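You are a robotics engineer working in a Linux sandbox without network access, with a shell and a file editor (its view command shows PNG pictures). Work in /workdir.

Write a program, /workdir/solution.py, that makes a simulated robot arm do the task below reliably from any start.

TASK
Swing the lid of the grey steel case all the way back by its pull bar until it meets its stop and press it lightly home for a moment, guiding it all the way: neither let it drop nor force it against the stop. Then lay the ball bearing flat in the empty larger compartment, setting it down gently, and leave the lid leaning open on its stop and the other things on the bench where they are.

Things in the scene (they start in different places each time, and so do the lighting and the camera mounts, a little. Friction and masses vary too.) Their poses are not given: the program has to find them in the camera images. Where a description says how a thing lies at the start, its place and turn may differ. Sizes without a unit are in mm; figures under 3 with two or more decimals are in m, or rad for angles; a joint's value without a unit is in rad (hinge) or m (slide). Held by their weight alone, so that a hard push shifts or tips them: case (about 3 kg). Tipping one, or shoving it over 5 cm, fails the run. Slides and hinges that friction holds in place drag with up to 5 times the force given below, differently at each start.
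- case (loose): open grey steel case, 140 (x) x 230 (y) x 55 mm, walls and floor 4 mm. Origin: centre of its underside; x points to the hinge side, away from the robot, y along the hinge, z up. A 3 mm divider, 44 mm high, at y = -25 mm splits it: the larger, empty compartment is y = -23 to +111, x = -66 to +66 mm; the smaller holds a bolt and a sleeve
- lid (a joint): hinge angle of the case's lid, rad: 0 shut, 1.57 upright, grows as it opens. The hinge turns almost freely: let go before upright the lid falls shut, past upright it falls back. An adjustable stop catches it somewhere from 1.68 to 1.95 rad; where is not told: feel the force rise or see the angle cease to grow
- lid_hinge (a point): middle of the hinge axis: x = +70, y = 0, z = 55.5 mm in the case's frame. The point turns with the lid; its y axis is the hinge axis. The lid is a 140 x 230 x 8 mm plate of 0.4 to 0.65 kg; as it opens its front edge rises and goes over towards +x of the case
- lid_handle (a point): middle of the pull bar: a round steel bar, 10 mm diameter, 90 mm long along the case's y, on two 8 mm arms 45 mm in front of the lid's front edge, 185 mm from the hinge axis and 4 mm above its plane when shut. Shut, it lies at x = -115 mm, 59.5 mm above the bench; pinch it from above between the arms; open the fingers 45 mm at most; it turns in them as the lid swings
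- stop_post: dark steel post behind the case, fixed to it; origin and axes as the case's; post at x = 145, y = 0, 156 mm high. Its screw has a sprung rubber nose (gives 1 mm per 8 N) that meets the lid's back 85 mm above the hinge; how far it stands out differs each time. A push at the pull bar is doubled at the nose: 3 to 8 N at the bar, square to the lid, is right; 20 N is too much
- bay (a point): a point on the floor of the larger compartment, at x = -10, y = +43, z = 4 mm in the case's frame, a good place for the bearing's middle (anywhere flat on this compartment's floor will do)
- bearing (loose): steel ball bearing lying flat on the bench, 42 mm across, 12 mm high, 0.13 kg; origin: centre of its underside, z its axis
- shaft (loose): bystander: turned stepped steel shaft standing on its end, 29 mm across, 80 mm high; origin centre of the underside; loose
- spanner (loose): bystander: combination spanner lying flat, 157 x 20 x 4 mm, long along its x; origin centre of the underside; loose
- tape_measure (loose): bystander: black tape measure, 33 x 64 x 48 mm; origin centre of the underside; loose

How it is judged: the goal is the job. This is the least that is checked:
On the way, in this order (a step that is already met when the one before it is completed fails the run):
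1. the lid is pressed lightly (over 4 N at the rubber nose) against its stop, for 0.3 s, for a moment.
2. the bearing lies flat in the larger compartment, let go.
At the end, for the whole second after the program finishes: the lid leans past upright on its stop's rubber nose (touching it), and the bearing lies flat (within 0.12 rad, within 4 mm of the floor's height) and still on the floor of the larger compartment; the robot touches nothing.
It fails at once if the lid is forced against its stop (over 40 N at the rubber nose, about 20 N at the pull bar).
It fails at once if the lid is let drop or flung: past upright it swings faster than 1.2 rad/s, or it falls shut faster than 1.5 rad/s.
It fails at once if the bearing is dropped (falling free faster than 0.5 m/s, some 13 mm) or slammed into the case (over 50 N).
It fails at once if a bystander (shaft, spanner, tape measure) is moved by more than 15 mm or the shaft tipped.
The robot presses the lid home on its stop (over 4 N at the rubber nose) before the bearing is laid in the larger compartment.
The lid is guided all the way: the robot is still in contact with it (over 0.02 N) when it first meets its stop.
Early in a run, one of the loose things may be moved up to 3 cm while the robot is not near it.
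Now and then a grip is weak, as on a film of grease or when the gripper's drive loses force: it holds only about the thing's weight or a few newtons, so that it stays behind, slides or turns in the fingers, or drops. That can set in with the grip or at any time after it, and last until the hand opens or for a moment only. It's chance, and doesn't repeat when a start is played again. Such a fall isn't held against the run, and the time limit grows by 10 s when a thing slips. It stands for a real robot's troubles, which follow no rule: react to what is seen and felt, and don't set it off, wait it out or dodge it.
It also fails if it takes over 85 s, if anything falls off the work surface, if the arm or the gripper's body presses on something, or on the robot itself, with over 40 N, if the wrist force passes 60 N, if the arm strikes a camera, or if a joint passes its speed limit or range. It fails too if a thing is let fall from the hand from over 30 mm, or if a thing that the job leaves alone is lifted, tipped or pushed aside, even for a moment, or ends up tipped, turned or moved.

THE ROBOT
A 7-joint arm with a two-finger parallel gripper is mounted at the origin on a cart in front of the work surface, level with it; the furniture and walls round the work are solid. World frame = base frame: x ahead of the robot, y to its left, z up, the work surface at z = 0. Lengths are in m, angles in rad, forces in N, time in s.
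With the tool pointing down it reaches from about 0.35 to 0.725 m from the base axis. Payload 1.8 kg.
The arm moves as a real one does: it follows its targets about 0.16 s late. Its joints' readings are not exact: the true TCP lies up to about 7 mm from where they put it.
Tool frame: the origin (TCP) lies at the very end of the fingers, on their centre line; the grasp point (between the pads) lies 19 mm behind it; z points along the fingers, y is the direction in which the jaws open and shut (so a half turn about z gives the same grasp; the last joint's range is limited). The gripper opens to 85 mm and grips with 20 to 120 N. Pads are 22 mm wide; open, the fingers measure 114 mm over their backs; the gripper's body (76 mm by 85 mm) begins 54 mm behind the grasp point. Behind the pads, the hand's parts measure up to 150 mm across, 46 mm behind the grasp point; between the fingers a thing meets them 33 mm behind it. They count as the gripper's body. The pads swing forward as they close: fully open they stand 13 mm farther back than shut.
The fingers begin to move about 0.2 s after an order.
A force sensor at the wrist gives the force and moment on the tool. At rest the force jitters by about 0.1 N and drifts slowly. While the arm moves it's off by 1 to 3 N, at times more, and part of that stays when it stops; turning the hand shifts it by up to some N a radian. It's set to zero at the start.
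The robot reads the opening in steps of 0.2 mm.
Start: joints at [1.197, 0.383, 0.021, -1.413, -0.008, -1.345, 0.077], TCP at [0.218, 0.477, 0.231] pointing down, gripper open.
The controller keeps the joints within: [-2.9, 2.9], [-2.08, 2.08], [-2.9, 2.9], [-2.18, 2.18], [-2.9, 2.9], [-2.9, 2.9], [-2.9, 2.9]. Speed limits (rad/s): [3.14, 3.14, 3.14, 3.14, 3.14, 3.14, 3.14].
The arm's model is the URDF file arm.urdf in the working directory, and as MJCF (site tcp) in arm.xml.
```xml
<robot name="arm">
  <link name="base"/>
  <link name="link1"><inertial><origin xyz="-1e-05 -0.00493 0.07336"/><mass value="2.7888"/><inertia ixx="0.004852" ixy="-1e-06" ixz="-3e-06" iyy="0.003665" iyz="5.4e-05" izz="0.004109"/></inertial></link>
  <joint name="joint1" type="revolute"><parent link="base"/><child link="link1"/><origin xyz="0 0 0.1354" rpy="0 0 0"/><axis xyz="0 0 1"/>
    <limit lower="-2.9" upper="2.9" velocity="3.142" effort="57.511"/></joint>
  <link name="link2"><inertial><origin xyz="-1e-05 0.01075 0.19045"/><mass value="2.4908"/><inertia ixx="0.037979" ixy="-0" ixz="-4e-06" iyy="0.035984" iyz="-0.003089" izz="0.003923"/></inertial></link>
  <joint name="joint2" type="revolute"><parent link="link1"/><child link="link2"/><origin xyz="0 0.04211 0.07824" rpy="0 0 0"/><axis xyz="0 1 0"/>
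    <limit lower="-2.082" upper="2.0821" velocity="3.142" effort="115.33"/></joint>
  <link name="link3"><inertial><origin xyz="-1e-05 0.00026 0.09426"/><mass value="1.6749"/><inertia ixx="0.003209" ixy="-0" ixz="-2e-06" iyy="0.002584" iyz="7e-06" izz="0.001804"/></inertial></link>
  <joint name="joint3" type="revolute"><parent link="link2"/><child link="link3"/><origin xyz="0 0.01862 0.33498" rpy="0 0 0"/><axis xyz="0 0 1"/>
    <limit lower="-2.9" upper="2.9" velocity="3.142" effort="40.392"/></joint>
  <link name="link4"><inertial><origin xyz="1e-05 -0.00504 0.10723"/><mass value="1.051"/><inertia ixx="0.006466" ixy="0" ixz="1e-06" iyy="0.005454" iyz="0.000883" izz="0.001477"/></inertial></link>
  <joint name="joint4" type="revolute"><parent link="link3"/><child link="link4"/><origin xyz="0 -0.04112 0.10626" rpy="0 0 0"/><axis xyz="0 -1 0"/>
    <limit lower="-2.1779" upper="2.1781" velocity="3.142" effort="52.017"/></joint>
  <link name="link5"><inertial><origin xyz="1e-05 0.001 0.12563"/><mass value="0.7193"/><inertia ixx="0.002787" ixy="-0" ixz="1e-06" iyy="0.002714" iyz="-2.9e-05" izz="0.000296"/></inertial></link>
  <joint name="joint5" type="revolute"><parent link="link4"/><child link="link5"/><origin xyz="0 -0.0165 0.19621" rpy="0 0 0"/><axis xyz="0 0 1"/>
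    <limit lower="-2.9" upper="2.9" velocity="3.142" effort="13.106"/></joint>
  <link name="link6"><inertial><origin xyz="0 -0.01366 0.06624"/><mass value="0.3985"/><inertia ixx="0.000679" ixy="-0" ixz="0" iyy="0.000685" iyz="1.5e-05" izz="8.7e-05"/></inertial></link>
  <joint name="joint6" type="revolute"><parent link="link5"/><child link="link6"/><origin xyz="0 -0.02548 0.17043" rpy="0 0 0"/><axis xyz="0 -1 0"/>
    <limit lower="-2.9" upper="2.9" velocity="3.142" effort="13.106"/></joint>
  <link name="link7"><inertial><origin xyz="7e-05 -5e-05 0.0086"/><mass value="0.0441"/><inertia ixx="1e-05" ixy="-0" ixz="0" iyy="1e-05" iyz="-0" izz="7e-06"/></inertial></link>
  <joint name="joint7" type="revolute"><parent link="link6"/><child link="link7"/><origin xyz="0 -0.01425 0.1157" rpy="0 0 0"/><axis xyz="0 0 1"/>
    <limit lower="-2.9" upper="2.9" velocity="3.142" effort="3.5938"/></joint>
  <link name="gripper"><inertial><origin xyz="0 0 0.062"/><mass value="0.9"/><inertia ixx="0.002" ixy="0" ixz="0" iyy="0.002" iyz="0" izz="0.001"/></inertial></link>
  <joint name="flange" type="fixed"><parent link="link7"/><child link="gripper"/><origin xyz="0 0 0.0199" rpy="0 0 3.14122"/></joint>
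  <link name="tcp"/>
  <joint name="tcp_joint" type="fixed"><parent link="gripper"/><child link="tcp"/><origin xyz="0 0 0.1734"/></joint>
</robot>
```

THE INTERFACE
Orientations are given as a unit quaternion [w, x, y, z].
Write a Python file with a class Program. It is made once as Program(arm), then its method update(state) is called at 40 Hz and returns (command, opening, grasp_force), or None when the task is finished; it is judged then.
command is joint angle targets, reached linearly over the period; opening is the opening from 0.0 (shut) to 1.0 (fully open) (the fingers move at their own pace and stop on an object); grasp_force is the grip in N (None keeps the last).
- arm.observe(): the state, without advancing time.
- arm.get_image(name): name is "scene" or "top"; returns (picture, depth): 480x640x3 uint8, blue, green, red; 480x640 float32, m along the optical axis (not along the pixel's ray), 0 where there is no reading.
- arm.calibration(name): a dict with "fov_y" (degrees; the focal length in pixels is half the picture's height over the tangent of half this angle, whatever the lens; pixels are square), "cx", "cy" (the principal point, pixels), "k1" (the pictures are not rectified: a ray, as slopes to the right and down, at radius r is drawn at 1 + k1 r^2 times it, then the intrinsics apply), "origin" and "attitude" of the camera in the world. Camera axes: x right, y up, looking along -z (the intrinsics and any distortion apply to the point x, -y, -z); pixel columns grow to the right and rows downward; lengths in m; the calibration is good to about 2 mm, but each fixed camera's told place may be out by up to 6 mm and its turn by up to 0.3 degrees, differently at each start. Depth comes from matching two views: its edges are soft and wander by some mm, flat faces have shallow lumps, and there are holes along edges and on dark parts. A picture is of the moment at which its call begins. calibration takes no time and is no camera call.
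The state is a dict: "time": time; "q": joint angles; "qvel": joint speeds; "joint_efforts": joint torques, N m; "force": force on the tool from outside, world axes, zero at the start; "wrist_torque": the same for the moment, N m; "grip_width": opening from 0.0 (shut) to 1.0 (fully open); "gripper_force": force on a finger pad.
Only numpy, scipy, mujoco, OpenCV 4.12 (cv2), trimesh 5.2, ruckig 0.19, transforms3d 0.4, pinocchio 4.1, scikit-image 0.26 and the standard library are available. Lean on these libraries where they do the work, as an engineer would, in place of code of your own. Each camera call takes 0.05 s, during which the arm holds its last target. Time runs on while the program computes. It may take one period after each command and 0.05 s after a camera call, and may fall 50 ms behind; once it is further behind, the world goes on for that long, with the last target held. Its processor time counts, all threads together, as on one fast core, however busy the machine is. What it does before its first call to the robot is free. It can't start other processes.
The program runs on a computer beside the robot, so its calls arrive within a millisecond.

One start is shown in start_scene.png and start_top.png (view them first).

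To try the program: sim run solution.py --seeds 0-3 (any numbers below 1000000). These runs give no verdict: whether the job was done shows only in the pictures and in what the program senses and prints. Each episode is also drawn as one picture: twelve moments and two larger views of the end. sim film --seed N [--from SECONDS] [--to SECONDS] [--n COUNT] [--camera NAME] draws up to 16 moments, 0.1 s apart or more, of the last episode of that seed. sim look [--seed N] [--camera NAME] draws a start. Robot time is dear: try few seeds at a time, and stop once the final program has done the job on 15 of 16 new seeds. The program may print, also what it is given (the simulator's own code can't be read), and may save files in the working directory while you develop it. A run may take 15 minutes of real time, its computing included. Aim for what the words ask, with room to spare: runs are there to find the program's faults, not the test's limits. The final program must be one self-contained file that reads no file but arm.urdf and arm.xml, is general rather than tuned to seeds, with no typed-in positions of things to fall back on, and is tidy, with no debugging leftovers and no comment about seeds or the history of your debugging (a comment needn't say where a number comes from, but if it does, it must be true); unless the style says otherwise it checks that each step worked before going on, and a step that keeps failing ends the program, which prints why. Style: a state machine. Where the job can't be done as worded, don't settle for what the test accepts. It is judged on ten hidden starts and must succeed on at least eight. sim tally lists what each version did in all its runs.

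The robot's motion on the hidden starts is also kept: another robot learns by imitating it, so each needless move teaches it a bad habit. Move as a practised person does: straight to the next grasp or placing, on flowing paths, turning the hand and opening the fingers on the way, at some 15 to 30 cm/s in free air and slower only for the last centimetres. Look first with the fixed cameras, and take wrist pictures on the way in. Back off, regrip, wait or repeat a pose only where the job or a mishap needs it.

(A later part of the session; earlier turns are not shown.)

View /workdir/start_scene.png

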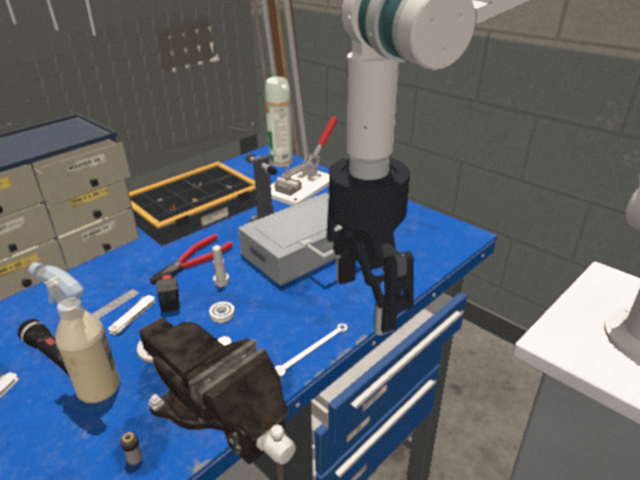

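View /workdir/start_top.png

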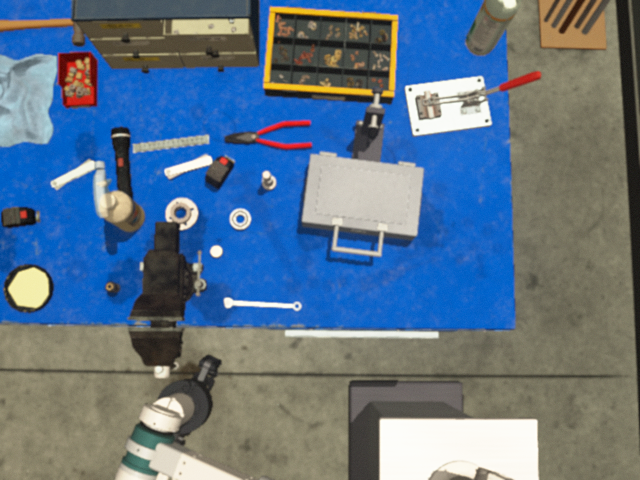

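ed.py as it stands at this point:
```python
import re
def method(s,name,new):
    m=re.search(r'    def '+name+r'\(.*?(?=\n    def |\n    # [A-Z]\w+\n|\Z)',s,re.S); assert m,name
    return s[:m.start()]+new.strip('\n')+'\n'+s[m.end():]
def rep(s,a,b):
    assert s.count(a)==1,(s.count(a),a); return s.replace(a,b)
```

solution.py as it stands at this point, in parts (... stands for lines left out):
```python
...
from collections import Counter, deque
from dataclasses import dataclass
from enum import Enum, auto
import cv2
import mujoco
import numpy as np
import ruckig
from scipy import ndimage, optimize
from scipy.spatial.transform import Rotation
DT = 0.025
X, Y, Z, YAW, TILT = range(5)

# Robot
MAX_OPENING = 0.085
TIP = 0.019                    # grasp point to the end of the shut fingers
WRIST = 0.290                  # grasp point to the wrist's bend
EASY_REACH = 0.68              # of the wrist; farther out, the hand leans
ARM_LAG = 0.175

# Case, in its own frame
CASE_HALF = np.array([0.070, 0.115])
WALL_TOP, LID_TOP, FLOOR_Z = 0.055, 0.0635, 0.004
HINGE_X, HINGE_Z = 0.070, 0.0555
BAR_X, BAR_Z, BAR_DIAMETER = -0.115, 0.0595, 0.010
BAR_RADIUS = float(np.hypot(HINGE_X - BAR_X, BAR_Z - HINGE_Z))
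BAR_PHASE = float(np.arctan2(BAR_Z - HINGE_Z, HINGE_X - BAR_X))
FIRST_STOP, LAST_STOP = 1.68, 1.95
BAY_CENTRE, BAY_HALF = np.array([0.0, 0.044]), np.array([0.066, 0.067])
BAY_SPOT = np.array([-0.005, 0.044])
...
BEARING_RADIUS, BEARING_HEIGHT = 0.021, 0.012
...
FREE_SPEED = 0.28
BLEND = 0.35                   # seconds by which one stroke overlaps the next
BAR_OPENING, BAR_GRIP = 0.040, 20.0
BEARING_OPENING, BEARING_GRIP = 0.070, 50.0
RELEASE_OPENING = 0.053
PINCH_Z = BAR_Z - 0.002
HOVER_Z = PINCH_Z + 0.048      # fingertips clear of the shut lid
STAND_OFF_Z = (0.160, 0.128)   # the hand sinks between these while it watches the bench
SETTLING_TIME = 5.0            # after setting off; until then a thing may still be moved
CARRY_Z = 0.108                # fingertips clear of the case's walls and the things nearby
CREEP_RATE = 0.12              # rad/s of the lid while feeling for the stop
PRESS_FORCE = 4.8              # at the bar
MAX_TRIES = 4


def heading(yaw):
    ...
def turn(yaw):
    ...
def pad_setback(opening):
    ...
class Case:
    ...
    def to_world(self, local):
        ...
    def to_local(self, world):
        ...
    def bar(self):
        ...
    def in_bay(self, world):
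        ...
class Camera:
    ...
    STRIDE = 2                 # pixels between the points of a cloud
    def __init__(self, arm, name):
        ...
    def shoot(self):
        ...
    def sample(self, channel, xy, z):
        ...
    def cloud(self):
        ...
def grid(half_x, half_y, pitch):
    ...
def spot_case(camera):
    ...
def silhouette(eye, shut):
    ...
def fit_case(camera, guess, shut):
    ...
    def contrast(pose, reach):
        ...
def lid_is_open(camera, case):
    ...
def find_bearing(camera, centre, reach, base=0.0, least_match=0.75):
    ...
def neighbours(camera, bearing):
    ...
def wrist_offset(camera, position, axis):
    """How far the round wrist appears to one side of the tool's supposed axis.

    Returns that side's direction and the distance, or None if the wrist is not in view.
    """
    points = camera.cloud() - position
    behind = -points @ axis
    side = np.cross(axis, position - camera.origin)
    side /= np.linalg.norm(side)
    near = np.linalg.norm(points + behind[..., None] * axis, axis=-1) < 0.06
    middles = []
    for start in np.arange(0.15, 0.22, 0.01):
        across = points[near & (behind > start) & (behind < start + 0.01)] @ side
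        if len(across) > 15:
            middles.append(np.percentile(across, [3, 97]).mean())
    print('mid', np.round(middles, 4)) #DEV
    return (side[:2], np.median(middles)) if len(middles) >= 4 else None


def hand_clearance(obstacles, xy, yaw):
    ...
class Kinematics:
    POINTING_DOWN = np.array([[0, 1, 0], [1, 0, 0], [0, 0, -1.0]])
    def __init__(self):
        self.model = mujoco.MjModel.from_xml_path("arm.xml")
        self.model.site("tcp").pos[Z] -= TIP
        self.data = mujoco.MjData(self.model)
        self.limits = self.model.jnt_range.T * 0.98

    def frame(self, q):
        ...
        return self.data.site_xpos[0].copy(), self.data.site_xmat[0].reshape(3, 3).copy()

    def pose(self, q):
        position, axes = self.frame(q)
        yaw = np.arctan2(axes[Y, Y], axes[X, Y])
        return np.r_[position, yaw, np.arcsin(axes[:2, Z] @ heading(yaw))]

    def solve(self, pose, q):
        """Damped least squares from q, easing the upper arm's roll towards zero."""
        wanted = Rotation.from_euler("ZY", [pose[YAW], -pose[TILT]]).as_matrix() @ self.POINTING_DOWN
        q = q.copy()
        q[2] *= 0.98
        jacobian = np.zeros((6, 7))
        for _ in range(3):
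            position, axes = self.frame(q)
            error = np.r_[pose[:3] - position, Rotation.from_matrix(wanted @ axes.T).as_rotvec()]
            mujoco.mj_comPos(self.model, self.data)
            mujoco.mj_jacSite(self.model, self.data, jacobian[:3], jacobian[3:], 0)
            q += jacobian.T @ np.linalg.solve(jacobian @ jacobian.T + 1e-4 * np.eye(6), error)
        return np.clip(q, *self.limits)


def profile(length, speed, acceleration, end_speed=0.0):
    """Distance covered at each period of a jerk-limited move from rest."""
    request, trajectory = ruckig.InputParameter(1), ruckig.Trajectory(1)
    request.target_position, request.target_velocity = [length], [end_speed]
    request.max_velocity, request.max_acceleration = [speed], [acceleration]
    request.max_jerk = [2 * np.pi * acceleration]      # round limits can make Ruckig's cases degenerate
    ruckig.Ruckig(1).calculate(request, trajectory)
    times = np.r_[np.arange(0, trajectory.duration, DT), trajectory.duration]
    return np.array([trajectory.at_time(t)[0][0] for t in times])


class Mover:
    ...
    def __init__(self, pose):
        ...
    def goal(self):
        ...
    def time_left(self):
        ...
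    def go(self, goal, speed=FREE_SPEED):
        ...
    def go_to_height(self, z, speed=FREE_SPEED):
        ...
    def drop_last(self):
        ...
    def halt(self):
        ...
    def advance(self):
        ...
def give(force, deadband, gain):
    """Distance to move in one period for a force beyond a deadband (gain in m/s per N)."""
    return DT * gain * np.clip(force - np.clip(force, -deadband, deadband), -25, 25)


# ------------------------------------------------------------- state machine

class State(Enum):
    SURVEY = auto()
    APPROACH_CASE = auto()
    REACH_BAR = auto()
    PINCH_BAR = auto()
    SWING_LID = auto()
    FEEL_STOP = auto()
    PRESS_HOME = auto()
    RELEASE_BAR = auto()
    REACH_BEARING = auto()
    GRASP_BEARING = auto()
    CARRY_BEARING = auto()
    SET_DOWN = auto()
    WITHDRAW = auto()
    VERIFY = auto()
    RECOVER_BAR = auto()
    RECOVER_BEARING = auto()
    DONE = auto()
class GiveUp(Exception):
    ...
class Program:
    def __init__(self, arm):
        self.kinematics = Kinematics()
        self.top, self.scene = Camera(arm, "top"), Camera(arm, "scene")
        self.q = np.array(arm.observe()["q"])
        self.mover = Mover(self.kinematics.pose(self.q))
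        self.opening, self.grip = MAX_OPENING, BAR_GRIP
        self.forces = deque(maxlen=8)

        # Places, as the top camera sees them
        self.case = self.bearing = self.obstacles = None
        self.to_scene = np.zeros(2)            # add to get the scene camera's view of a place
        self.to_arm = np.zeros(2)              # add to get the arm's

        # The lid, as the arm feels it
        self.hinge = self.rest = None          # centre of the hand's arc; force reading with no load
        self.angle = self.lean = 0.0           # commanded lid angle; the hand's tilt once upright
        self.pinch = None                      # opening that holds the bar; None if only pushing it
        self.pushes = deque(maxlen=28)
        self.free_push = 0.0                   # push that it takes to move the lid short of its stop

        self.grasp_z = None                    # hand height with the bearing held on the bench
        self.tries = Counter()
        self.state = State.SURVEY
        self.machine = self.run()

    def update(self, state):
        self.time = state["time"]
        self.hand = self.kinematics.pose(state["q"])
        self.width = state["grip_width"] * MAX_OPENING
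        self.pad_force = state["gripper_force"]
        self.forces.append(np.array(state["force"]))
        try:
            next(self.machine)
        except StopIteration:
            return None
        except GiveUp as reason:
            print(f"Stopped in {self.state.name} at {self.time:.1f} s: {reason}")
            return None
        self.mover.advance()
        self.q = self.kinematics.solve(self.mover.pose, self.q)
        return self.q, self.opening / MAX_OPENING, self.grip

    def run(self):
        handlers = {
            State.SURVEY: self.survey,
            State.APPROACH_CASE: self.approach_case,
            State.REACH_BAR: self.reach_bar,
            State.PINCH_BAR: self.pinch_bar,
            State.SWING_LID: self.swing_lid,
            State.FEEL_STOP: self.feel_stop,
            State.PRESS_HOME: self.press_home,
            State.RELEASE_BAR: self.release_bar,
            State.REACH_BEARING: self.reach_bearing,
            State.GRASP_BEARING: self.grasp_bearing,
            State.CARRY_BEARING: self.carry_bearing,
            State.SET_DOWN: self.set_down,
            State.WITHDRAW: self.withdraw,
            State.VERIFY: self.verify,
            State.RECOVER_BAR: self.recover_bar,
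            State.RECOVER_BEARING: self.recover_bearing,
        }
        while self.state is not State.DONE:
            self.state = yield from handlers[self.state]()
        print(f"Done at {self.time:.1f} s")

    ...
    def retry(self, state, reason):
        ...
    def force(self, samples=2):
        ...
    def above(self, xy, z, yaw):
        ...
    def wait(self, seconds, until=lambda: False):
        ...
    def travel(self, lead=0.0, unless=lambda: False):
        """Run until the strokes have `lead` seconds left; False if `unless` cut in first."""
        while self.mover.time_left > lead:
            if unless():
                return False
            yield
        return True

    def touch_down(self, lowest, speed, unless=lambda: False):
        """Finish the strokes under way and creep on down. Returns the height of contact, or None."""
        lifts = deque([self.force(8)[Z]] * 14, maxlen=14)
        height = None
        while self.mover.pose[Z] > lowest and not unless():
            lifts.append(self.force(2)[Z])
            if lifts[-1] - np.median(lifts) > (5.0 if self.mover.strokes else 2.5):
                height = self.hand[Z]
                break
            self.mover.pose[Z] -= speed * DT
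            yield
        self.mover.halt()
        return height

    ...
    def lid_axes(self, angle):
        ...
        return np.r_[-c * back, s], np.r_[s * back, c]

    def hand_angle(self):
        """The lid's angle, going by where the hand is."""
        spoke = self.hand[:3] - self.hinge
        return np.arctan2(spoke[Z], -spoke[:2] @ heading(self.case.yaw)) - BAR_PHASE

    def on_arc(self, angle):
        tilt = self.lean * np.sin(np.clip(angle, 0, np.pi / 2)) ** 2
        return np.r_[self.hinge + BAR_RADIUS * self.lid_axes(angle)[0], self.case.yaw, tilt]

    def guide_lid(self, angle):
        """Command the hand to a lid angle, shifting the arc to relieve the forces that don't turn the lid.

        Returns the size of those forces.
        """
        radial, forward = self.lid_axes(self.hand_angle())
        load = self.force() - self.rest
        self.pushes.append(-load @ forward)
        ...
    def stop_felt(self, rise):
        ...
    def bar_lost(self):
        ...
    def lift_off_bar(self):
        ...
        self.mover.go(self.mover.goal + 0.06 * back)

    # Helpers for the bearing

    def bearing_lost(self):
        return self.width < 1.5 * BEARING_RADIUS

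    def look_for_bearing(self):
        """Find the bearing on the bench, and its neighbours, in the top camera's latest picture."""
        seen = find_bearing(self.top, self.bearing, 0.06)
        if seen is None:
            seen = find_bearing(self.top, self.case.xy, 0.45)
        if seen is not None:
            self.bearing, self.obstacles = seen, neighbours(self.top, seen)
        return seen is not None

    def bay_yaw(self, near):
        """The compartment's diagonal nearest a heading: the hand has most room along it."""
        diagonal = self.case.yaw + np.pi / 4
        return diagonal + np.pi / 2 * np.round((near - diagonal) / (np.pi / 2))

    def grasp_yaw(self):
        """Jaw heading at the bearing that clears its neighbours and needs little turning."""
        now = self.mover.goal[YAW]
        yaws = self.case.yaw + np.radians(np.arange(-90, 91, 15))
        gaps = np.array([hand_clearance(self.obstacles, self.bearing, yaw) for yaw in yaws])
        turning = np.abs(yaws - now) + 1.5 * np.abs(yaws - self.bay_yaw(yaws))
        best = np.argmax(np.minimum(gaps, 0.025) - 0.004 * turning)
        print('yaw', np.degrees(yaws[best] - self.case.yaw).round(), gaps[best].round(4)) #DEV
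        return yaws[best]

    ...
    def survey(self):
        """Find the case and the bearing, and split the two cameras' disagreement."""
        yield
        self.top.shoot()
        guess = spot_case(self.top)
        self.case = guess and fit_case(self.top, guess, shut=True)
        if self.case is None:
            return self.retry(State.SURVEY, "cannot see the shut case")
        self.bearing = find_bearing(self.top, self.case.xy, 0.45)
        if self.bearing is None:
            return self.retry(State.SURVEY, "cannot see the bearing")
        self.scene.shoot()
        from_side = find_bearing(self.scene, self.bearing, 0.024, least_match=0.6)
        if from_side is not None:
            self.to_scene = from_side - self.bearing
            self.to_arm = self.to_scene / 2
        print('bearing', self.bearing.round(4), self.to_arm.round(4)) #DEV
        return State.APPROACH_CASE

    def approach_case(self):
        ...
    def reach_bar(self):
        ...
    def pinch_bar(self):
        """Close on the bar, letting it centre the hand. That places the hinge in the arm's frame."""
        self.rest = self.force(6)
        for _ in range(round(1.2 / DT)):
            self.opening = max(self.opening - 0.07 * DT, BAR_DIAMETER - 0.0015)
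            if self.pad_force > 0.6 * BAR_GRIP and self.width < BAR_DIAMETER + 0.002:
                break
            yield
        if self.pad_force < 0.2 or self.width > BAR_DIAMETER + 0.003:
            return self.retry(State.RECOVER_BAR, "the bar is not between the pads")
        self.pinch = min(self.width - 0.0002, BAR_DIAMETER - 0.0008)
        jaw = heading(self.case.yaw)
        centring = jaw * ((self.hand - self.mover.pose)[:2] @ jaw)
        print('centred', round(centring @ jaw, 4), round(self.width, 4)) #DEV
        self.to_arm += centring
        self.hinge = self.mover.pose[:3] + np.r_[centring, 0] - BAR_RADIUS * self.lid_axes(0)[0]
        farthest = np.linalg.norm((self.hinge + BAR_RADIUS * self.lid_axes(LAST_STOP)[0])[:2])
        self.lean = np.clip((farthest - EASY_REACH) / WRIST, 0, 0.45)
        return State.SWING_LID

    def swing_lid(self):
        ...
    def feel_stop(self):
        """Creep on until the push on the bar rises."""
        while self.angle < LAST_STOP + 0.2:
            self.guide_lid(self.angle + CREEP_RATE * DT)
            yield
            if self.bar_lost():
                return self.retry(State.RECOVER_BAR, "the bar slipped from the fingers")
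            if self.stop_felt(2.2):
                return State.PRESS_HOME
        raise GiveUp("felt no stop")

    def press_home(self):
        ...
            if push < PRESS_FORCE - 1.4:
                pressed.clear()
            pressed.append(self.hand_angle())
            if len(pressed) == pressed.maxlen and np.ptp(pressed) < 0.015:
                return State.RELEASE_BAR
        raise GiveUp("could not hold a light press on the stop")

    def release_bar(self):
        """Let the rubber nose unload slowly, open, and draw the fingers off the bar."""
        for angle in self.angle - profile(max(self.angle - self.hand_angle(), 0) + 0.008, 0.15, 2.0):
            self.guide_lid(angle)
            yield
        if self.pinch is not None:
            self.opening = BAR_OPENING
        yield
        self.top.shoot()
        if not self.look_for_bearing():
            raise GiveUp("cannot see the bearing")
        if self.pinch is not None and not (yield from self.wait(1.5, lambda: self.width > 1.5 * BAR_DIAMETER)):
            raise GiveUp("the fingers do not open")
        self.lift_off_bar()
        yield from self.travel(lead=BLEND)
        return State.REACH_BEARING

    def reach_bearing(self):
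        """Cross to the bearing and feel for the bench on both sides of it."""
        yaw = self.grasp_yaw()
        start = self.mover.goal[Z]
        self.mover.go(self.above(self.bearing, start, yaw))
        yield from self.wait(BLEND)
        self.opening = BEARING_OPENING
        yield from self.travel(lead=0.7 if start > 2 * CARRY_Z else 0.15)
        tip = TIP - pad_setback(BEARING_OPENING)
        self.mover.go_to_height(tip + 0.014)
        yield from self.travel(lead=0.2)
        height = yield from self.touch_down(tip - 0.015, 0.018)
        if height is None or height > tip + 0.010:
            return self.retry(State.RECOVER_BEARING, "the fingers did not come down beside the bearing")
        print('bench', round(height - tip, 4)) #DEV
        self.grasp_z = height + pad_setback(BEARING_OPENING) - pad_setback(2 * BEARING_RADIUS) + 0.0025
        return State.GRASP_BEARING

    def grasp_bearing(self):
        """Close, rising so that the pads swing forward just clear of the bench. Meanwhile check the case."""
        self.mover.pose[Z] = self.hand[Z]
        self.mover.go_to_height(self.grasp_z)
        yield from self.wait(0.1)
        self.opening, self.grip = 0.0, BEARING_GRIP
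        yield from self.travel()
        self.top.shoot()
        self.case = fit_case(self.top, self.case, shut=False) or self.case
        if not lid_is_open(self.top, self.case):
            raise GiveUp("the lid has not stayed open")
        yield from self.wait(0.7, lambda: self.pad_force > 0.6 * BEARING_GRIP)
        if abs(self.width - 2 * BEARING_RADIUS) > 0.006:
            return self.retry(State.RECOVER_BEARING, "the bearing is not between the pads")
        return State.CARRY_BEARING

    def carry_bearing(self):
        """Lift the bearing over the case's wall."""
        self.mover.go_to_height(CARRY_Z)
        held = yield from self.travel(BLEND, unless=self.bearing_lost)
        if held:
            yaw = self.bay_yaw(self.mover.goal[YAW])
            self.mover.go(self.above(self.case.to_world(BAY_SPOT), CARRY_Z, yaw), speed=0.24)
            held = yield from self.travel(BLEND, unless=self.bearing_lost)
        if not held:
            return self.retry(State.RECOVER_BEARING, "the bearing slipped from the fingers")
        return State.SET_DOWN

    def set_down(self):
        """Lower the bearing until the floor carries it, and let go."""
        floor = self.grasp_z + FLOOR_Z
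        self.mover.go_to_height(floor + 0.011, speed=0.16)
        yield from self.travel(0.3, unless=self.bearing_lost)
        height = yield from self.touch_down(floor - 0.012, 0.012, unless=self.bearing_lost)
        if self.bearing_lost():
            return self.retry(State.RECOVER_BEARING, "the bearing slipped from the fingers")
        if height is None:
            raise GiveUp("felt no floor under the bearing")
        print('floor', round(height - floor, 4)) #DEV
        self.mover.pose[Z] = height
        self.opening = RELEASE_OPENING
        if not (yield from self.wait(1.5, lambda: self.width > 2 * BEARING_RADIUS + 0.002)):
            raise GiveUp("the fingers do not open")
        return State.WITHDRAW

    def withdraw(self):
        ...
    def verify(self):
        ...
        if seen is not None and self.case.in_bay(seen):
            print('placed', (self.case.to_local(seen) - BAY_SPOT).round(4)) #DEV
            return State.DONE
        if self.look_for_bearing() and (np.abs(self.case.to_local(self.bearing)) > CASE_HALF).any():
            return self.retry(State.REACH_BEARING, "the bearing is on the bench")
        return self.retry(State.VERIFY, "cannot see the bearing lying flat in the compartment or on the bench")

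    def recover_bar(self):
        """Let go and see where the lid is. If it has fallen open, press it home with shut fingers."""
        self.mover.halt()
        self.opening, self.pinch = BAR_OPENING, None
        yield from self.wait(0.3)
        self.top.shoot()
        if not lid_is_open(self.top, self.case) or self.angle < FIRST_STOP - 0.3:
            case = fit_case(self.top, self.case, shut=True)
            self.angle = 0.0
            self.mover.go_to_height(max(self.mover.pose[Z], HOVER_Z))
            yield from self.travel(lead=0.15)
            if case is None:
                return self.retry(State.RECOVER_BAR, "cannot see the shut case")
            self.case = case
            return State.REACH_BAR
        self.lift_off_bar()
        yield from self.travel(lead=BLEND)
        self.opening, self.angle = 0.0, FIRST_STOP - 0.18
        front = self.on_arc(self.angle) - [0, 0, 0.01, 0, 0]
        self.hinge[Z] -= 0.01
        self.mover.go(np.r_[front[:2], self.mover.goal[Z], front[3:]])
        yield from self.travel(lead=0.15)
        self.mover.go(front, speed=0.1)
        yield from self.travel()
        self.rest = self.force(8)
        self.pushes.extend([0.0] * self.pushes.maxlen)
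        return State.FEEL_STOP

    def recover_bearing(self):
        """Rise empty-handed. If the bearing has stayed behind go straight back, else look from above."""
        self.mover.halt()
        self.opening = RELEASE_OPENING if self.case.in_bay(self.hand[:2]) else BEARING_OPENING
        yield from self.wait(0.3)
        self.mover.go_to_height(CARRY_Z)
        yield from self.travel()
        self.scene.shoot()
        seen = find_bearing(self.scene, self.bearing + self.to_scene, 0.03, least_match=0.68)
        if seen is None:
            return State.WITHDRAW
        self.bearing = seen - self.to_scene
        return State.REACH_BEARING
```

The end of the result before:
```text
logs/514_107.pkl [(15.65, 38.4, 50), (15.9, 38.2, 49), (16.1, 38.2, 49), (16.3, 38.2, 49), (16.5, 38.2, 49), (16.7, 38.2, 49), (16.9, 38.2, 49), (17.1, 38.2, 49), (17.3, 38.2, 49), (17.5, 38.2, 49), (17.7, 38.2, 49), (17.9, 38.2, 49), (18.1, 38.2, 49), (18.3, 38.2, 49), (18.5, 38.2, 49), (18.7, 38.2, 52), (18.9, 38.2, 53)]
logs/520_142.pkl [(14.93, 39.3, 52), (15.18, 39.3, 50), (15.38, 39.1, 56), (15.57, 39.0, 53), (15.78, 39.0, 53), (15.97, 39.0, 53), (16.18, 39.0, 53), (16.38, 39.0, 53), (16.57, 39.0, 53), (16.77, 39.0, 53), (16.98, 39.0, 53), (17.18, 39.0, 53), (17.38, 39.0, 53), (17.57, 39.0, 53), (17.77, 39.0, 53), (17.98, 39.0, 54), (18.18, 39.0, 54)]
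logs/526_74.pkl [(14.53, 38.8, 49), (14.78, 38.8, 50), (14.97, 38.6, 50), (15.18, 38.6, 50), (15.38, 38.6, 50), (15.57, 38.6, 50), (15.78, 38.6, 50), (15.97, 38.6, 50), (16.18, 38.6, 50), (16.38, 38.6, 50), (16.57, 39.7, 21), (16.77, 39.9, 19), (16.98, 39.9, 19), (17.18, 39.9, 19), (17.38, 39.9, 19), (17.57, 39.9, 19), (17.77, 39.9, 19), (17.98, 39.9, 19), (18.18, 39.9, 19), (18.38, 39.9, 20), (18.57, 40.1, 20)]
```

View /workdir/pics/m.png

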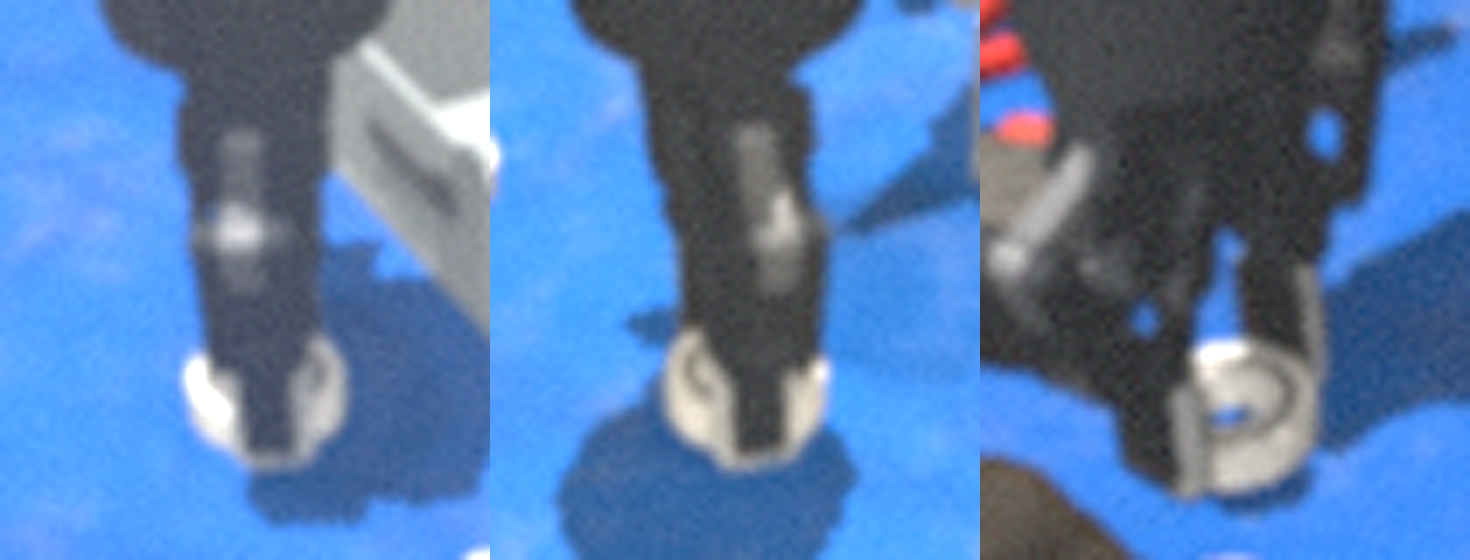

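```bash
cd /workdir; python - <<'E'
from ed import *
s=open('solution.py').read()
s=rep(s,"ARM_LAG = 0.175\n","ARM_LAG = 0.175\nELBOW, STRAIGHTEST = 3, -0.5   # the elbow joint is kept bent\nMAX_JOINT_SPEED = 2.2\nMAX_FORCE = 40.0\n")
s=rep(s,"CARRY_Z = 0.108","CARRY_Z = 0.115")
s=rep(s,"        self.limits = self.model.jnt_range.T * 0.98\n","        self.limits = self.model.jnt_range.T * 0.98\n        self.limits[1, ELBOW] = STRAIGHTEST\n")
s=rep(s,s[s.index("    def solve("):s.index("def profile(")],'''    def solve(self, pose, start):
        """Next joint targets by damped least squares. Out of reach, the hand leans to keep its place."""
        wanted = Rotation.from_euler("ZY", [pose[YAW], -pose[TILT]]).as_matrix() @ self.POINTING_DOWN
        weights = np.array([1, 1, 1, 0.1, 0.1, 0.1])
        q = start.copy()
        q[2] *= 0.98                           # ease the upper arm's roll towards zero
        jacobian = np.zeros((6, 7))
        for _ in range(4):
            position, axes = self.frame(q)
            error = weights * np.r_[pose[:3] - position, Rotation.from_matrix(wanted @ axes.T).as_rotvec()]
            mujoco.mj_comPos(self.model, self.data)
            mujoco.mj_jacSite(self.model, self.data, jacobian[:3], jacobian[3:], 0)
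            system = np.vstack([weights[:, None] * jacobian, 0.01 * np.eye(7)])
            q += optimize.lsq_linear(system, np.r_[error, np.zeros(7)], self.limits - q, method="bvls").x
        change = q - start
        return start + change / max(1, np.abs(change).max() / (MAX_JOINT_SPEED * DT))


''')
s=rep(s,"        try:\n            next(self.machine)","        try:\n            if np.linalg.norm(self.force()) > MAX_FORCE:\n                raise GiveUp(\"the hand is caught on something\")\n            next(self.machine)")
s=rep(s,"        self.hand = self.kinematics.pose(state[\"q\"])\n","        self.joints = state[\"q\"]\n        self.hand = self.kinematics.pose(self.joints)\n")
s=rep(s,"self.to_scene = np.zeros(2)            # add","self.to_scene = None                   # add")
s=rep(s,"    print('mid', np.round(middles, 4)) #DEV\n","")
s=rep(s,"len(middles) >= 4","len(middles) >= 3")
s=method(s,'touch_down','''
    def touch_down(self, highest, lowest, speed, unless=lambda: False):
        """Finish the strokes under way and creep on down. Returns the height of contact, or None.

        Between `highest` and `lowest` a light touch counts; above, only firm resistance does.
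        """
        rest = self.force(8)[Z]
        lifts = deque([rest] * 14, maxlen=14)
        height = None
        while self.mover.pose[Z] > lowest and not unless():
            lifts.append(self.force()[Z])
            if lifts[-1] - rest > 9.0 or (self.hand[Z] < highest and lifts[-1] - np.median(lifts) > 2.5):
                height = self.hand[Z]
                break
            self.mover.pose[Z] -= speed * DT
            yield
        self.mover.halt()
        return height
''')
s=method(s,'on_arc','''
    def on_arc(self, angle):
        """Hand pose at a lid angle. While the lid's weight hangs on it, the bar rolls down the pads."""
        rolled = 0.4 * BAR_DIAMETER * np.clip(angle, 0, 1.25)
        tilt = self.lean * np.sin(np.clip(angle, 0, np.pi / 2)) ** 2
        return np.r_[self.hinge + BAR_RADIUS * self.lid_axes(angle)[0] + [0, 0, rolled], self.case.yaw, tilt]
''')
s=rep(s,"        centring = jaw * ((self.hand - self.mover.pose)[:2] @ jaw)\n","        deflection = self.hand[:2] - self.mover.pose[:2] + ARM_FLEX * (self.force() - self.rest)[:2]\n        centring = jaw * (deflection @ jaw)\n")
s=rep(s,"ARM_LAG = 0.175\n","ARM_LAG = 0.175\nARM_FLEX = 0.0003              # m/N that the joint readings don't show\n")
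s=rep(s,"""            if self.stop_felt(2.2):
""","""            if self.stop_felt(2.2):
                self.angle -= CREEP_RATE * ARM_LAG / 3     # the lagging arm has yet to make this push
""")
s=method(s,'release_bar','''
    def release_bar(self):
        """Ease off and open slowly, so the rubber nose doesn't throw the lid back. Meanwhile look ahead."""
        yield from self.wait(DT)
        self.scene.shoot()
        self.align_sideways()
        ease = 0.008 if self.pinch else 0.04
        self.mover.go(self.on_arc(min(self.angle, self.hand_angle()) - ease), speed=0.03)
        if self.pinch:
            for self.opening in np.linspace(self.pinch, 1.8 * BAR_DIAMETER, 8):
                yield
            self.opening = BAR_OPENING
        yield from self.travel()
        self.top.shoot()
        if not self.look_for_bearing():
            raise GiveUp("cannot see the bearing")
        if self.pinch and not (yield from self.wait(1.5, lambda: self.width > 1.4 * BAR_DIAMETER)):
            raise GiveUp("the fingers do not open")
        self.lift_off_bar()
        yield from self.travel(lead=BLEND)
        return State.REACH_BEARING
'''.replace("        yield from self.wait(DT)\n","").replace("for self.opening in np.linspace(self.pinch, 1.8 * BAR_DIAMETER, 8):\n","for opening in np.linspace(self.pinch, 1.8 * BAR_DIAMETER, 8):\n                self.opening = opening\n"))
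s=rep(s,"    def look_for_bearing(self):",'''    def align_sideways(self):
        """The pinch has tied cameras to arm across the bar; do so along it by where the wrist is seen."""
        position, axes = self.kinematics.frame(self.joints)
        seen = wrist_offset(self.scene, position, axes[:, Z])
        if seen is None or self.to_scene is None:
            return
        side, offset = seen
        along = heading(self.case.yaw + np.pi / 2)
        miss = (self.to_arm - self.to_scene) @ side + offset
        share = along @ side
        self.to_arm -= along * np.clip(miss * share / (share ** 2 + 0.08), -0.014, 0.014)
        print('sideways', round(miss * share / (share ** 2 + 0.08), 4)) #DEV

    def look_for_bearing(self):''')
s=rep(s,"""        yield from self.travel(lead=0.7 if start > 2 * CARRY_Z else 0.15)
""","""        yield from self.travel(lead=np.interp(start, [CARRY_Z, 0.28], [0.15, 0.7]))
""")
s=rep(s,"""self.touch_down(tip - 0.015, 0.018)
        if height is None or height > tip + 0.010:""","""self.touch_down(tip + 0.010, tip - 0.015, 0.018)
        if height is None or height > tip + 0.010:""")
s=rep(s,"pad_setback(2 * BEARING_RADIUS) + 0.0025","pad_setback(2 * BEARING_RADIUS) + 0.002")
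s=rep(s,"        self.mover.go_to_height(self.grasp_z)\n","        self.mover.go_to_height(self.grasp_z + 0.002)      # joint friction holds the hand a little short\n")
s=rep(s,"abs(self.width - 2 * BEARING_RADIUS) > 0.006","not -0.008 < self.width - 2 * BEARING_RADIUS < 0.004")
s=method(s,'carry_bearing','''
    def carry_bearing(self):
        """Lift the bearing over the case's wall, going round the open lid's edge if that is in the way."""
        yaw = self.mover.goal[YAW]
        route = [np.r_[self.mover.goal[:2], CARRY_Z, yaw, 0.0]]
        x, y = self.case.to_local(self.bearing)
        if x > 0.015:
            route.append(self.above(self.case.to_world([0.0, min(y, 0.15 + 0.3 * x)]), CARRY_Z, yaw))
        route.append(self.above(self.case.to_world(BAY_SPOT), CARRY_Z, self.bay_yaw(yaw)))
        for goal in route:
            self.mover.go(goal, speed=0.24)
            if not (yield from self.travel(BLEND, unless=self.bearing_lost)):
                return self.retry(State.RECOVER_BEARING, "the bearing slipped from the fingers")
        return State.SET_DOWN
''')
s=rep(s,"self.touch_down(floor - 0.012, 0.012,","self.touch_down(floor + 0.004, floor - 0.014, 0.012,")
s=rep(s,"floor + 0.011, speed","floor + 0.009, speed")
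s=method(s,'recover_bar','''
    def recover_bar(self):
        """Let go and see where the lid has ended up."""
        self.mover.halt()
        self.opening, self.pinch = BAR_OPENING, None
        near_upright = self.angle > 1.2
        yield from self.wait(1.0 if near_upright else 0.3)
        self.top.shoot()
        if near_upright and lid_is_open(self.top, self.case):
            return State.MEET_OPEN_LID
        case = fit_case(self.top, self.case, shut=True)
        self.angle = 0.0
        self.mover.go_to_height(max(self.mover.pose[Z], HOVER_Z))
        yield from self.travel(lead=0.15)
        if case is None:
            return self.retry(State.RECOVER_BAR, "cannot see the shut case")
        self.case = case
        return State.REACH_BAR

    def meet_open_lid(self):
        """The lid has fallen open: come down in front of the bar, to press it home with shut fingers."""
        self.lift_off_bar()
        yield from self.travel(lead=BLEND)
        self.opening, self.angle = 0.0, FIRST_STOP - 0.18
        self.hinge[Z] = HINGE_Z
        front = self.on_arc(self.angle)
        self.mover.go(np.r_[front[:2], self.mover.goal[Z], front[3:]])
        yield from self.travel(lead=0.15)
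        self.mover.go(front, speed=0.1)
        yield from self.travel()
        self.rest = self.force(8)
        self.pushes.extend([0.0] * self.pushes.maxlen)
        return State.FEEL_STOP
''')
s=rep(s,"    RECOVER_BEARING = auto()","    MEET_OPEN_LID = auto()\n    RECOVER_BEARING = auto()")
s=rep(s,"            State.RECOVER_BEARING: self","            State.MEET_OPEN_LID: self.meet_open_lid,\n            State.RECOVER_BEARING: self")
s=rep(s,"""        self.scene.shoot()
        seen = find_bearing(self.scene, self.bearing + self.to_scene, 0.03, least_match=0.68)
""","""        if self.to_scene is None:
            return State.WITHDRAW
        self.scene.shoot()
        seen = find_bearing(self.scene, self.bearing + self.to_scene, 0.03, least_match=0.68)
""")
open('solution.py','w').write(s)
E
cat > t4.py <<'E'
import solution as S, numpy as np, time
K=S.Kinematics()
for bar,tilt,b,yaw in [((.67,.1),0,(.6,.46),-1.5),((.70,.25),.22,(.6,.47),.8),((.74,.2),.3,(.64,.4),-.8),((.6,.05),0,(.5,.3),1.8)]:
    q=np.array([1.197,.383,.021,-1.413,-.008,-1.345,.077]); m=S.Mover(K.pose(q)); t=time.process_time(); n=0
    def run(lead):
        global q,n
        v=e=o=0
        while m.time_left>lead:
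            m.advance(); q2=K.solve(m.pose,q); v=max(v,abs(q2-q).max()/S.DT); q=q2; d=K.pose(q)-m.pose; e=max(e,np.linalg.norm(d[:3])); o=max(o,abs(d[3:]).max()); n+=1
        return f'v{v:.2f} e{e*1e3:.1f} o{o:.3f} q4 {q[3]:.2f} q7 {q[6]:.2f}|'
    r=[]
    for g,l in (((.36,.03,.058,0,0),0),((*bar,.24,0,tilt),0),((*bar,.3,0,tilt),.35),((*b,.3,yaw,0),.7),((*b,.015,yaw,0),0),((*b,.115,yaw,0),0)):
        m.go(np.array(g)); r.append(run(l))
    print(*r,(time.process_time()-t)/n)
E
python t4.py
```

```text
v1.12 e0.0 o0.000 q4 -2.13 q7 -1.48| v1.28 e0.0 o0.000 q4 -0.80 q7 -1.35| v0.57 e0.0 o0.000 q4 -0.69 q7 -1.35| v2.20 e13.2 o0.056 q4 -0.50 q7 0.09| v2.20 e25.9 o0.121 q4 -0.94 q7 1.03| v0.43 e0.0 o0.000 q4 -0.74 q7 0.88| 0.00040339763522012596
v1.12 e0.0 o0.000 q4 -2.13 q7 -1.48| v1.14 e0.0 o0.000 q4 -0.79 q7 -1.12| v0.57 e0.0 o0.000 q4 -0.68 q7 -1.13| v2.20 e15.7 o0.051 q4 -0.50 q7 -1.25| v2.20 e31.6 o0.103 q4 -0.90 q7 -1.27| v0.45 e0.0 o0.000 q4 -0.69 q7 -1.42| 0.00039284559807073997
v1.12 e0.0 o0.000 q4 -2.13 q7 -1.48| v1.09 e0.0 o0.000 q4 -0.80 q7 -1.19| v0.54 e0.0 o0.000 q4 -0.70 q7 -1.20| v2.20 e24.8 o0.098 q4 -0.50 q7 -0.74| v2.20 e39.3 o0.185 q4 -0.94 q7 0.21| v0.42 e0.0 o0.000 q4 -0.74 q7 0.07| 0.00040105111003236254
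v1.12 e0.0 o0.000 q4 -2.13 q7 -1.48| v1.04 e0.0 o0.000 q4 -1.15 q7 -1.43| v0.45 e0.0 o0.000 q4 -1.07 q7 -1.43| v0.97 e0.0 o0.000 q4 -1.16 q7 -2.26| v0.97 e0.0 o0.000 q4 -1.55 q7 -2.67| v0.51 e0.0 o0.000 q4 -1.45 q7 -2.71| 0.0003829361758957658
```

```bash
cd /workdir; python - <<'E'
from ed import *
s=open('solution.py').read()
s=method(s,'bay_yaw','''
    def bay_yaw(self, near):
        """The compartment's diagonal nearest a heading: the hand has most room along it."""
        return self.case.yaw + np.copysign(np.pi / 4, near - self.case.yaw)
''')
s=rep(s,"np.arange(-90, 91, 15)","np.arange(-105, 61, 15)")
a=s.index("        start = self.mover.goal[Z]\n"); b=s.index("        yield from self.travel(lead=0.2)\n")
s=s[:a]+'''        start, tip = self.mover.goal[Z], TIP - pad_setback(BEARING_OPENING)
        from_lid = start > 2 * CARRY_Z
        inward = min(1.0, EASY_REACH / np.linalg.norm(self.bearing)) if from_lid else 1.0
        self.mover.go(self.above(inward * self.bearing, start, yaw))       # up high the reach is shorter
        yield from self.wait(BLEND if from_lid else 0)
        self.opening = BEARING_OPENING
        yield from self.travel(lead=0.7 if from_lid else 0.15)
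        self.mover.go_to_height(tip + 0.014)
        yield from self.wait(0.2)
        self.mover.go(self.above(self.bearing, tip + 0.014, yaw))
'''+s[b:]
open('solution.py','w').write(s)
E
rm logs/*; sim run dev.py --seeds 4-9 | grep -v drawn
```

```text
seed 4: ran (37.6 s, 0.12 s of it while the program computed)
  peaks (forces smoothed over 0.04 s; joint_speed as a share of its limit): {'wrist_N': 18.78, 'joint_speed': 0.42}
  printed:
    bearing [0.5378 0.4447] [0.002  0.0004]
    case moved 3.8583 [-0.009  0.016]
    centred 0.0073 0.0093
    stop 1.852 1.0 lean 0.12
    sideways 0.0077
    yaw 0.0 0.0249
    bench 0.0051
    floor -0.0021
    20.2 s, VERIFY: the bearing is on the bench
    yaw 15.0 0.0006
    22.5 s, REACH_BEARING: the fingers did not come down beside the bearing
    25.5 s, VERIFY: the bearing is on the bench
    yaw 30.0 -0.0015
    27.9 s, REACH_BEARING: the fingers did not come down beside the bearing
    30.9 s, VERIFY: the bearing is on the bench
    yaw 30.0 -0.0029
    33.2 s, REACH_BEARING: the fingers did not come down beside the bearing
    Stopped in VERIFY at 36.2 s: the bearing is on the bench (try 4)
    logs/542_206.pkl APPROACH_@0.0 REACH_BAR@3.9 PINCH_BAR@5.2 SWING_LID@5.9 FEEL_STOP@8.2 PRESS_HOM@10.5 RELEASE_B@11.2 REACH_BEA@12.0 GRASP_BEA@14.7 CARRY_BEA@15.2 SET_DOWN@16.5 WITHDRAW@18.5 VERIFY@20.1 REACH_BEA@20.2 RECOVER_B@22.5 WITHDRAW@23.6 VERIFY@25.5 REACH_BEA@25.5 RECOVER_B@27.9 WITHDRAW@29.0 VERIFY@30.8 REACH_BEA@30.9 RECOVER_B@33.2 WITHDRAW@34.3 VERIFY@36.2
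    press max 6.5 median 6.0 F {'PINCH_BAR': 8, 'SWING_LID': 7, 'PRESS_HOM': 7, 'REACH_BEA': 12, 'GRASP_BEA': 7, 'SET_DOWN': 7, 'WITHDRAW': 7, 'RECOVER_B': 19} minfit [0.35 0.82] rings ['t0.93', 's0.85'] ['s0.53', 't0.43', 't0.76']
seed 5: ran (35.62 s, 0.22 s of it while the program computed)
  peaks (forces smoothed over 0.04 s; joint_speed as a share of its limit): {'wrist_N': 17.89, 'joint_speed': 0.4}
  printed:
    bearing [0.5957 0.3185] [0.0032 0.001 ]
    case moved 2.1583 [0.014 0.019]
    centred 0.0029 0.0093
    stop 1.715 0.93 lean 0.2
    sideways 0.0068
    yaw 15.0 0.0234
    bench 0.0048
    floor -0.0013
    16.9 s, VERIFY: cannot see the bearing lying flat in the compartment or on the bench
    17.0 s, VERIFY: cannot see the bearing lying flat in the compartment or on the bench
    17.1 s, VERIFY: the bearing is on the bench
    yaw 60.0 0.0303
    19.6 s, REACH_BEARING: the fingers did not come down beside the bearing
    22.8 s, VERIFY: the bearing is on the bench
    yaw 60.0 0.0302
    25.3 s, REACH_BEARING: the fingers did not come down beside the bearing
    28.5 s, VERIFY: the bearing is on the bench
    yaw 60.0 0.0303
    31.0 s, REACH_BEARING: the fingers did not come down beside the bearing
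    Stopped in VERIFY at 34.2 s: the bearing is on the bench (try 4)
    logs/565_136.pkl APPROACH_@0.0 REACH_BAR@2.2 PINCH_BAR@3.6 SWING_LID@4.2 FEEL_STOP@6.6 PRESS_HOM@7.7 RELEASE_B@8.4 REACH_BEA@9.2 GRASP_BEA@11.6 CARRY_BEA@12.2 SET_DOWN@13.3 WITHDRAW@15.2 VERIFY@16.9 REACH_BEA@17.1 RECOVER_B@19.6 WITHDRAW@20.8 VERIFY@22.8 REACH_BEA@22.8 RECOVER_B@25.3 WITHDRAW@26.5 VERIFY@28.5 REACH_BEA@28.5 RECOVER_B@31.0 WITHDRAW@32.1 VERIFY@34.1
    press max 5.2 median 5.0 F {'SWING_LID': 9, 'FEEL_STOP': 7, 'PRESS_HOM': 8, 'RELEASE_B': 7, 'REACH_BEA': 15, 'GRASP_BEA': 7, 'RECOVER_B': 18} minfit [0.51 0.6 ] rings ['t0.93', 's0.84'] ['s0.59', 't0.46', 't0.75']
seed 6: ran (22.32 s, 0.14 s of it while the program computed)
  peaks (forces smoothed over 0.04 s; joint_speed as a share of its limit): {'wrist_N': 7.71, 'joint_speed': 0.39}
  printed:
    bearing [0.5435 0.3041] [0.0027 0.0016]
    case moved 3.9417 [-0.017 -0.01 ]
    centred -0.003 0.0093
    stop 1.897 0.46 lean 0.0
    sideways 0.0038
    yaw -45.0 0.0648
    bench 0.0045
    floor -0.0017
    20.7 s, VERIFY: cannot see the bearing lying flat in the compartment or on the bench
    20.7 s, VERIFY: cannot see the bearing lying flat in the compartment or on the bench
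    20.8 s, VERIFY: cannot see the bearing lying flat in the compartment or on the bench
    Stopped in VERIFY at 20.9 s: cannot see the bearing lying flat in the compartment or on the bench (try 4)
    logs/546_82.pkl APPROACH_@0.0 REACH_BAR@3.9 PINCH_BAR@5.3 SWING_LID@5.9 FEEL_STOP@8.3 PRESS_HOM@11.0 RELEASE_B@11.6 REACH_BEA@12.4 GRASP_BEA@15.1 CARRY_BEA@15.7 SET_DOWN@17.1 WITHDRAW@19.0 VERIFY@20.6
    press max 5.7 median 5.5 F {'SWING_LID': 8, 'PRESS_HOM': 8, 'RELEASE_B': 8, 'GRASP_BEA': 9} minfit [0.13 0.82] rings ['t0.93', 's0.80'] ['t0.49', 't0.35', 't0.74']
seed 7: ran (26.06 s, 0.13 s of it while the program computed)
  peaks (forces smoothed over 0.04 s; joint_speed as a share of its limit): {'wrist_N': 16.37, 'joint_speed': 0.46}
  printed:
    bearing [0.5509 0.461 ] [-0.0048  0.0014]
    bearing moved 2.7083 [0.023 0.008]
    centred 0.0055 0.0093
    stop 1.77 1.25 lean 0.02
    sideways 0.0047
    yaw -45.0 0.0228
    bench 0.0052
    floor -0.0023
    18.9 s, VERIFY: the bearing is on the bench
    yaw -90.0 0.0219
    21.4 s, REACH_BEARING: the fingers did not come down beside the bearing
    placed [ 0.0003 -0.    ]
    Done at 24.6 s
    logs/528_171.pkl APPROACH_@0.0 REACH_BAR@2.7 PINCH_BAR@4.1 SWING_LID@4.7 FEEL_STOP@7.1 PRESS_HOM@8.7 RELEASE_B@9.3 REACH_BEA@10.1 GRASP_BEA@13.0 CARRY_BEA@13.5 SET_DOWN@15.2 WITHDRAW@17.2 VERIFY@18.8 REACH_BEA@18.9 RECOVER_B@21.4 WITHDRAW@22.6 VERIFY@24.6 DONE@24.6
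    press max 4.6 median 4.4 F {'PRESS_HOM': 7, 'REACH_BEA': 18, 'GRASP_BEA': 9, 'CARRY_BEA': 9, 'SET_DOWN': 7, 'RECOVER_B': 17} minfit [0.37 0.73] rings ['t0.94', 's0.88'] ['t0.76', 's0.52', 't0.52']
seed 8: ran (19.82 s, 0.05 s of it while the program computed)
  peaks (forces smoothed over 0.04 s; joint_speed as a share of its limit): {'wrist_N': 8.16, 'joint_speed': 0.43}
  printed:
    bearing [0.4832 0.3587] [0.0034 0.0002]
    case moved 1.975 [0.017 0.005]
    centred 0.0002 0.0093
    stop 1.874 1.07 lean 0.16
    sideways 0.0013
    yaw 30.0 0.0323
    bench 0.0043
    floor -0.0011
    18.2 s, VERIFY: cannot see the bearing lying flat in the compartment or on the bench
    18.3 s, VERIFY: cannot see the bearing lying flat in the compartment or on the bench
    18.4 s, VERIFY: cannot see the bearing lying flat in the compartment or on the bench
    Stopped in VERIFY at 18.4 s: cannot see the bearing lying flat in the compartment or on the bench (try 4)
    logs/534_182.pkl APPROACH_@0.0 REACH_BAR@2.0 PINCH_BAR@3.4 SWING_LID@4.0 FEEL_STOP@6.4 PRESS_HOM@8.8 RELEASE_B@9.5 REACH_BEA@10.2 GRASP_BEA@12.9 CARRY_BEA@13.4 SET_DOWN@14.7 WITHDRAW@16.5 VERIFY@18.2
    press max 5.0 median 4.4 F {'SWING_LID': 7, 'GRASP_BEA': 8, 'WITHDRAW': 8} minfit [0.61 0.82] rings ['t0.93', 's0.79'] ['t0.41', 't0.43', 't0.73']
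seed 9: ran (37.78 s, 0.06 s of it while the program computed)
  peaks (forces smoothed over 0.04 s; joint_speed as a share of its limit): {'wrist_N': 20.04, 'joint_speed': 0.56}
  printed:
    bearing [0.4607 0.4186] [-0.0061  0.0008]
    case moved 2.175 [-0.013  0.02 ]
    centred 0.0026 0.0093
    stop 1.768 0.76 lean 0.09
    sideways 0.0099
    yaw -45.0 0.0373
    bench 0.0044
    floor -0.0008
    18.2 s, VERIFY: the bearing is on the bench
    yaw -45.0 0.0203
    21.0 s, REACH_BEARING: the fingers did not come down beside the bearing
    24.4 s, VERIFY: the bearing is on the bench
    yaw -45.0 0.0169
    27.1 s, REACH_BEARING: the fingers did not come down beside the bearing
    30.4 s, VERIFY: the bearing is on the bench
    yaw -30.0 0.0188
    33.0 s, REACH_BEARING: the fingers did not come down beside the bearing
    Stopped in VERIFY at 36.4 s: the bearing is on the bench (try 4)
    logs/562_129.pkl APPROACH_@0.0 REACH_BAR@2.2 PINCH_BAR@3.6 SWING_LID@4.2 FEEL_STOP@6.6 PRESS_HOM@8.2 RELEASE_B@8.8 REACH_BEA@9.6 GRASP_BEA@12.5 CARRY_BEA@13.1 SET_DOWN@14.7 WITHDRAW@16.5 VERIFY@18.2 REACH_BEA@18.2 RECOVER_B@21.0 WITHDRAW@22.1 VERIFY@24.4 REACH_BEA@24.4 RECOVER_B@27.1 WITHDRAW@28.2 VERIFY@30.4 REACH_BEA@30.4 RECOVER_B@33.0 WITHDRAW@34.2 VERIFY@36.4
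    press max 5.3 median 4.9 F {'PRESS_HOM': 7, 'RELEASE_B': 7, 'REACH_BEA': 12, 'GRASP_BEA': 10, 'RECOVER_B': 20} minfit [0.36 0.67] rings ['t0.94', 's0.88'] ['s0.58', 't0.47', 't0.76']
6 run
```

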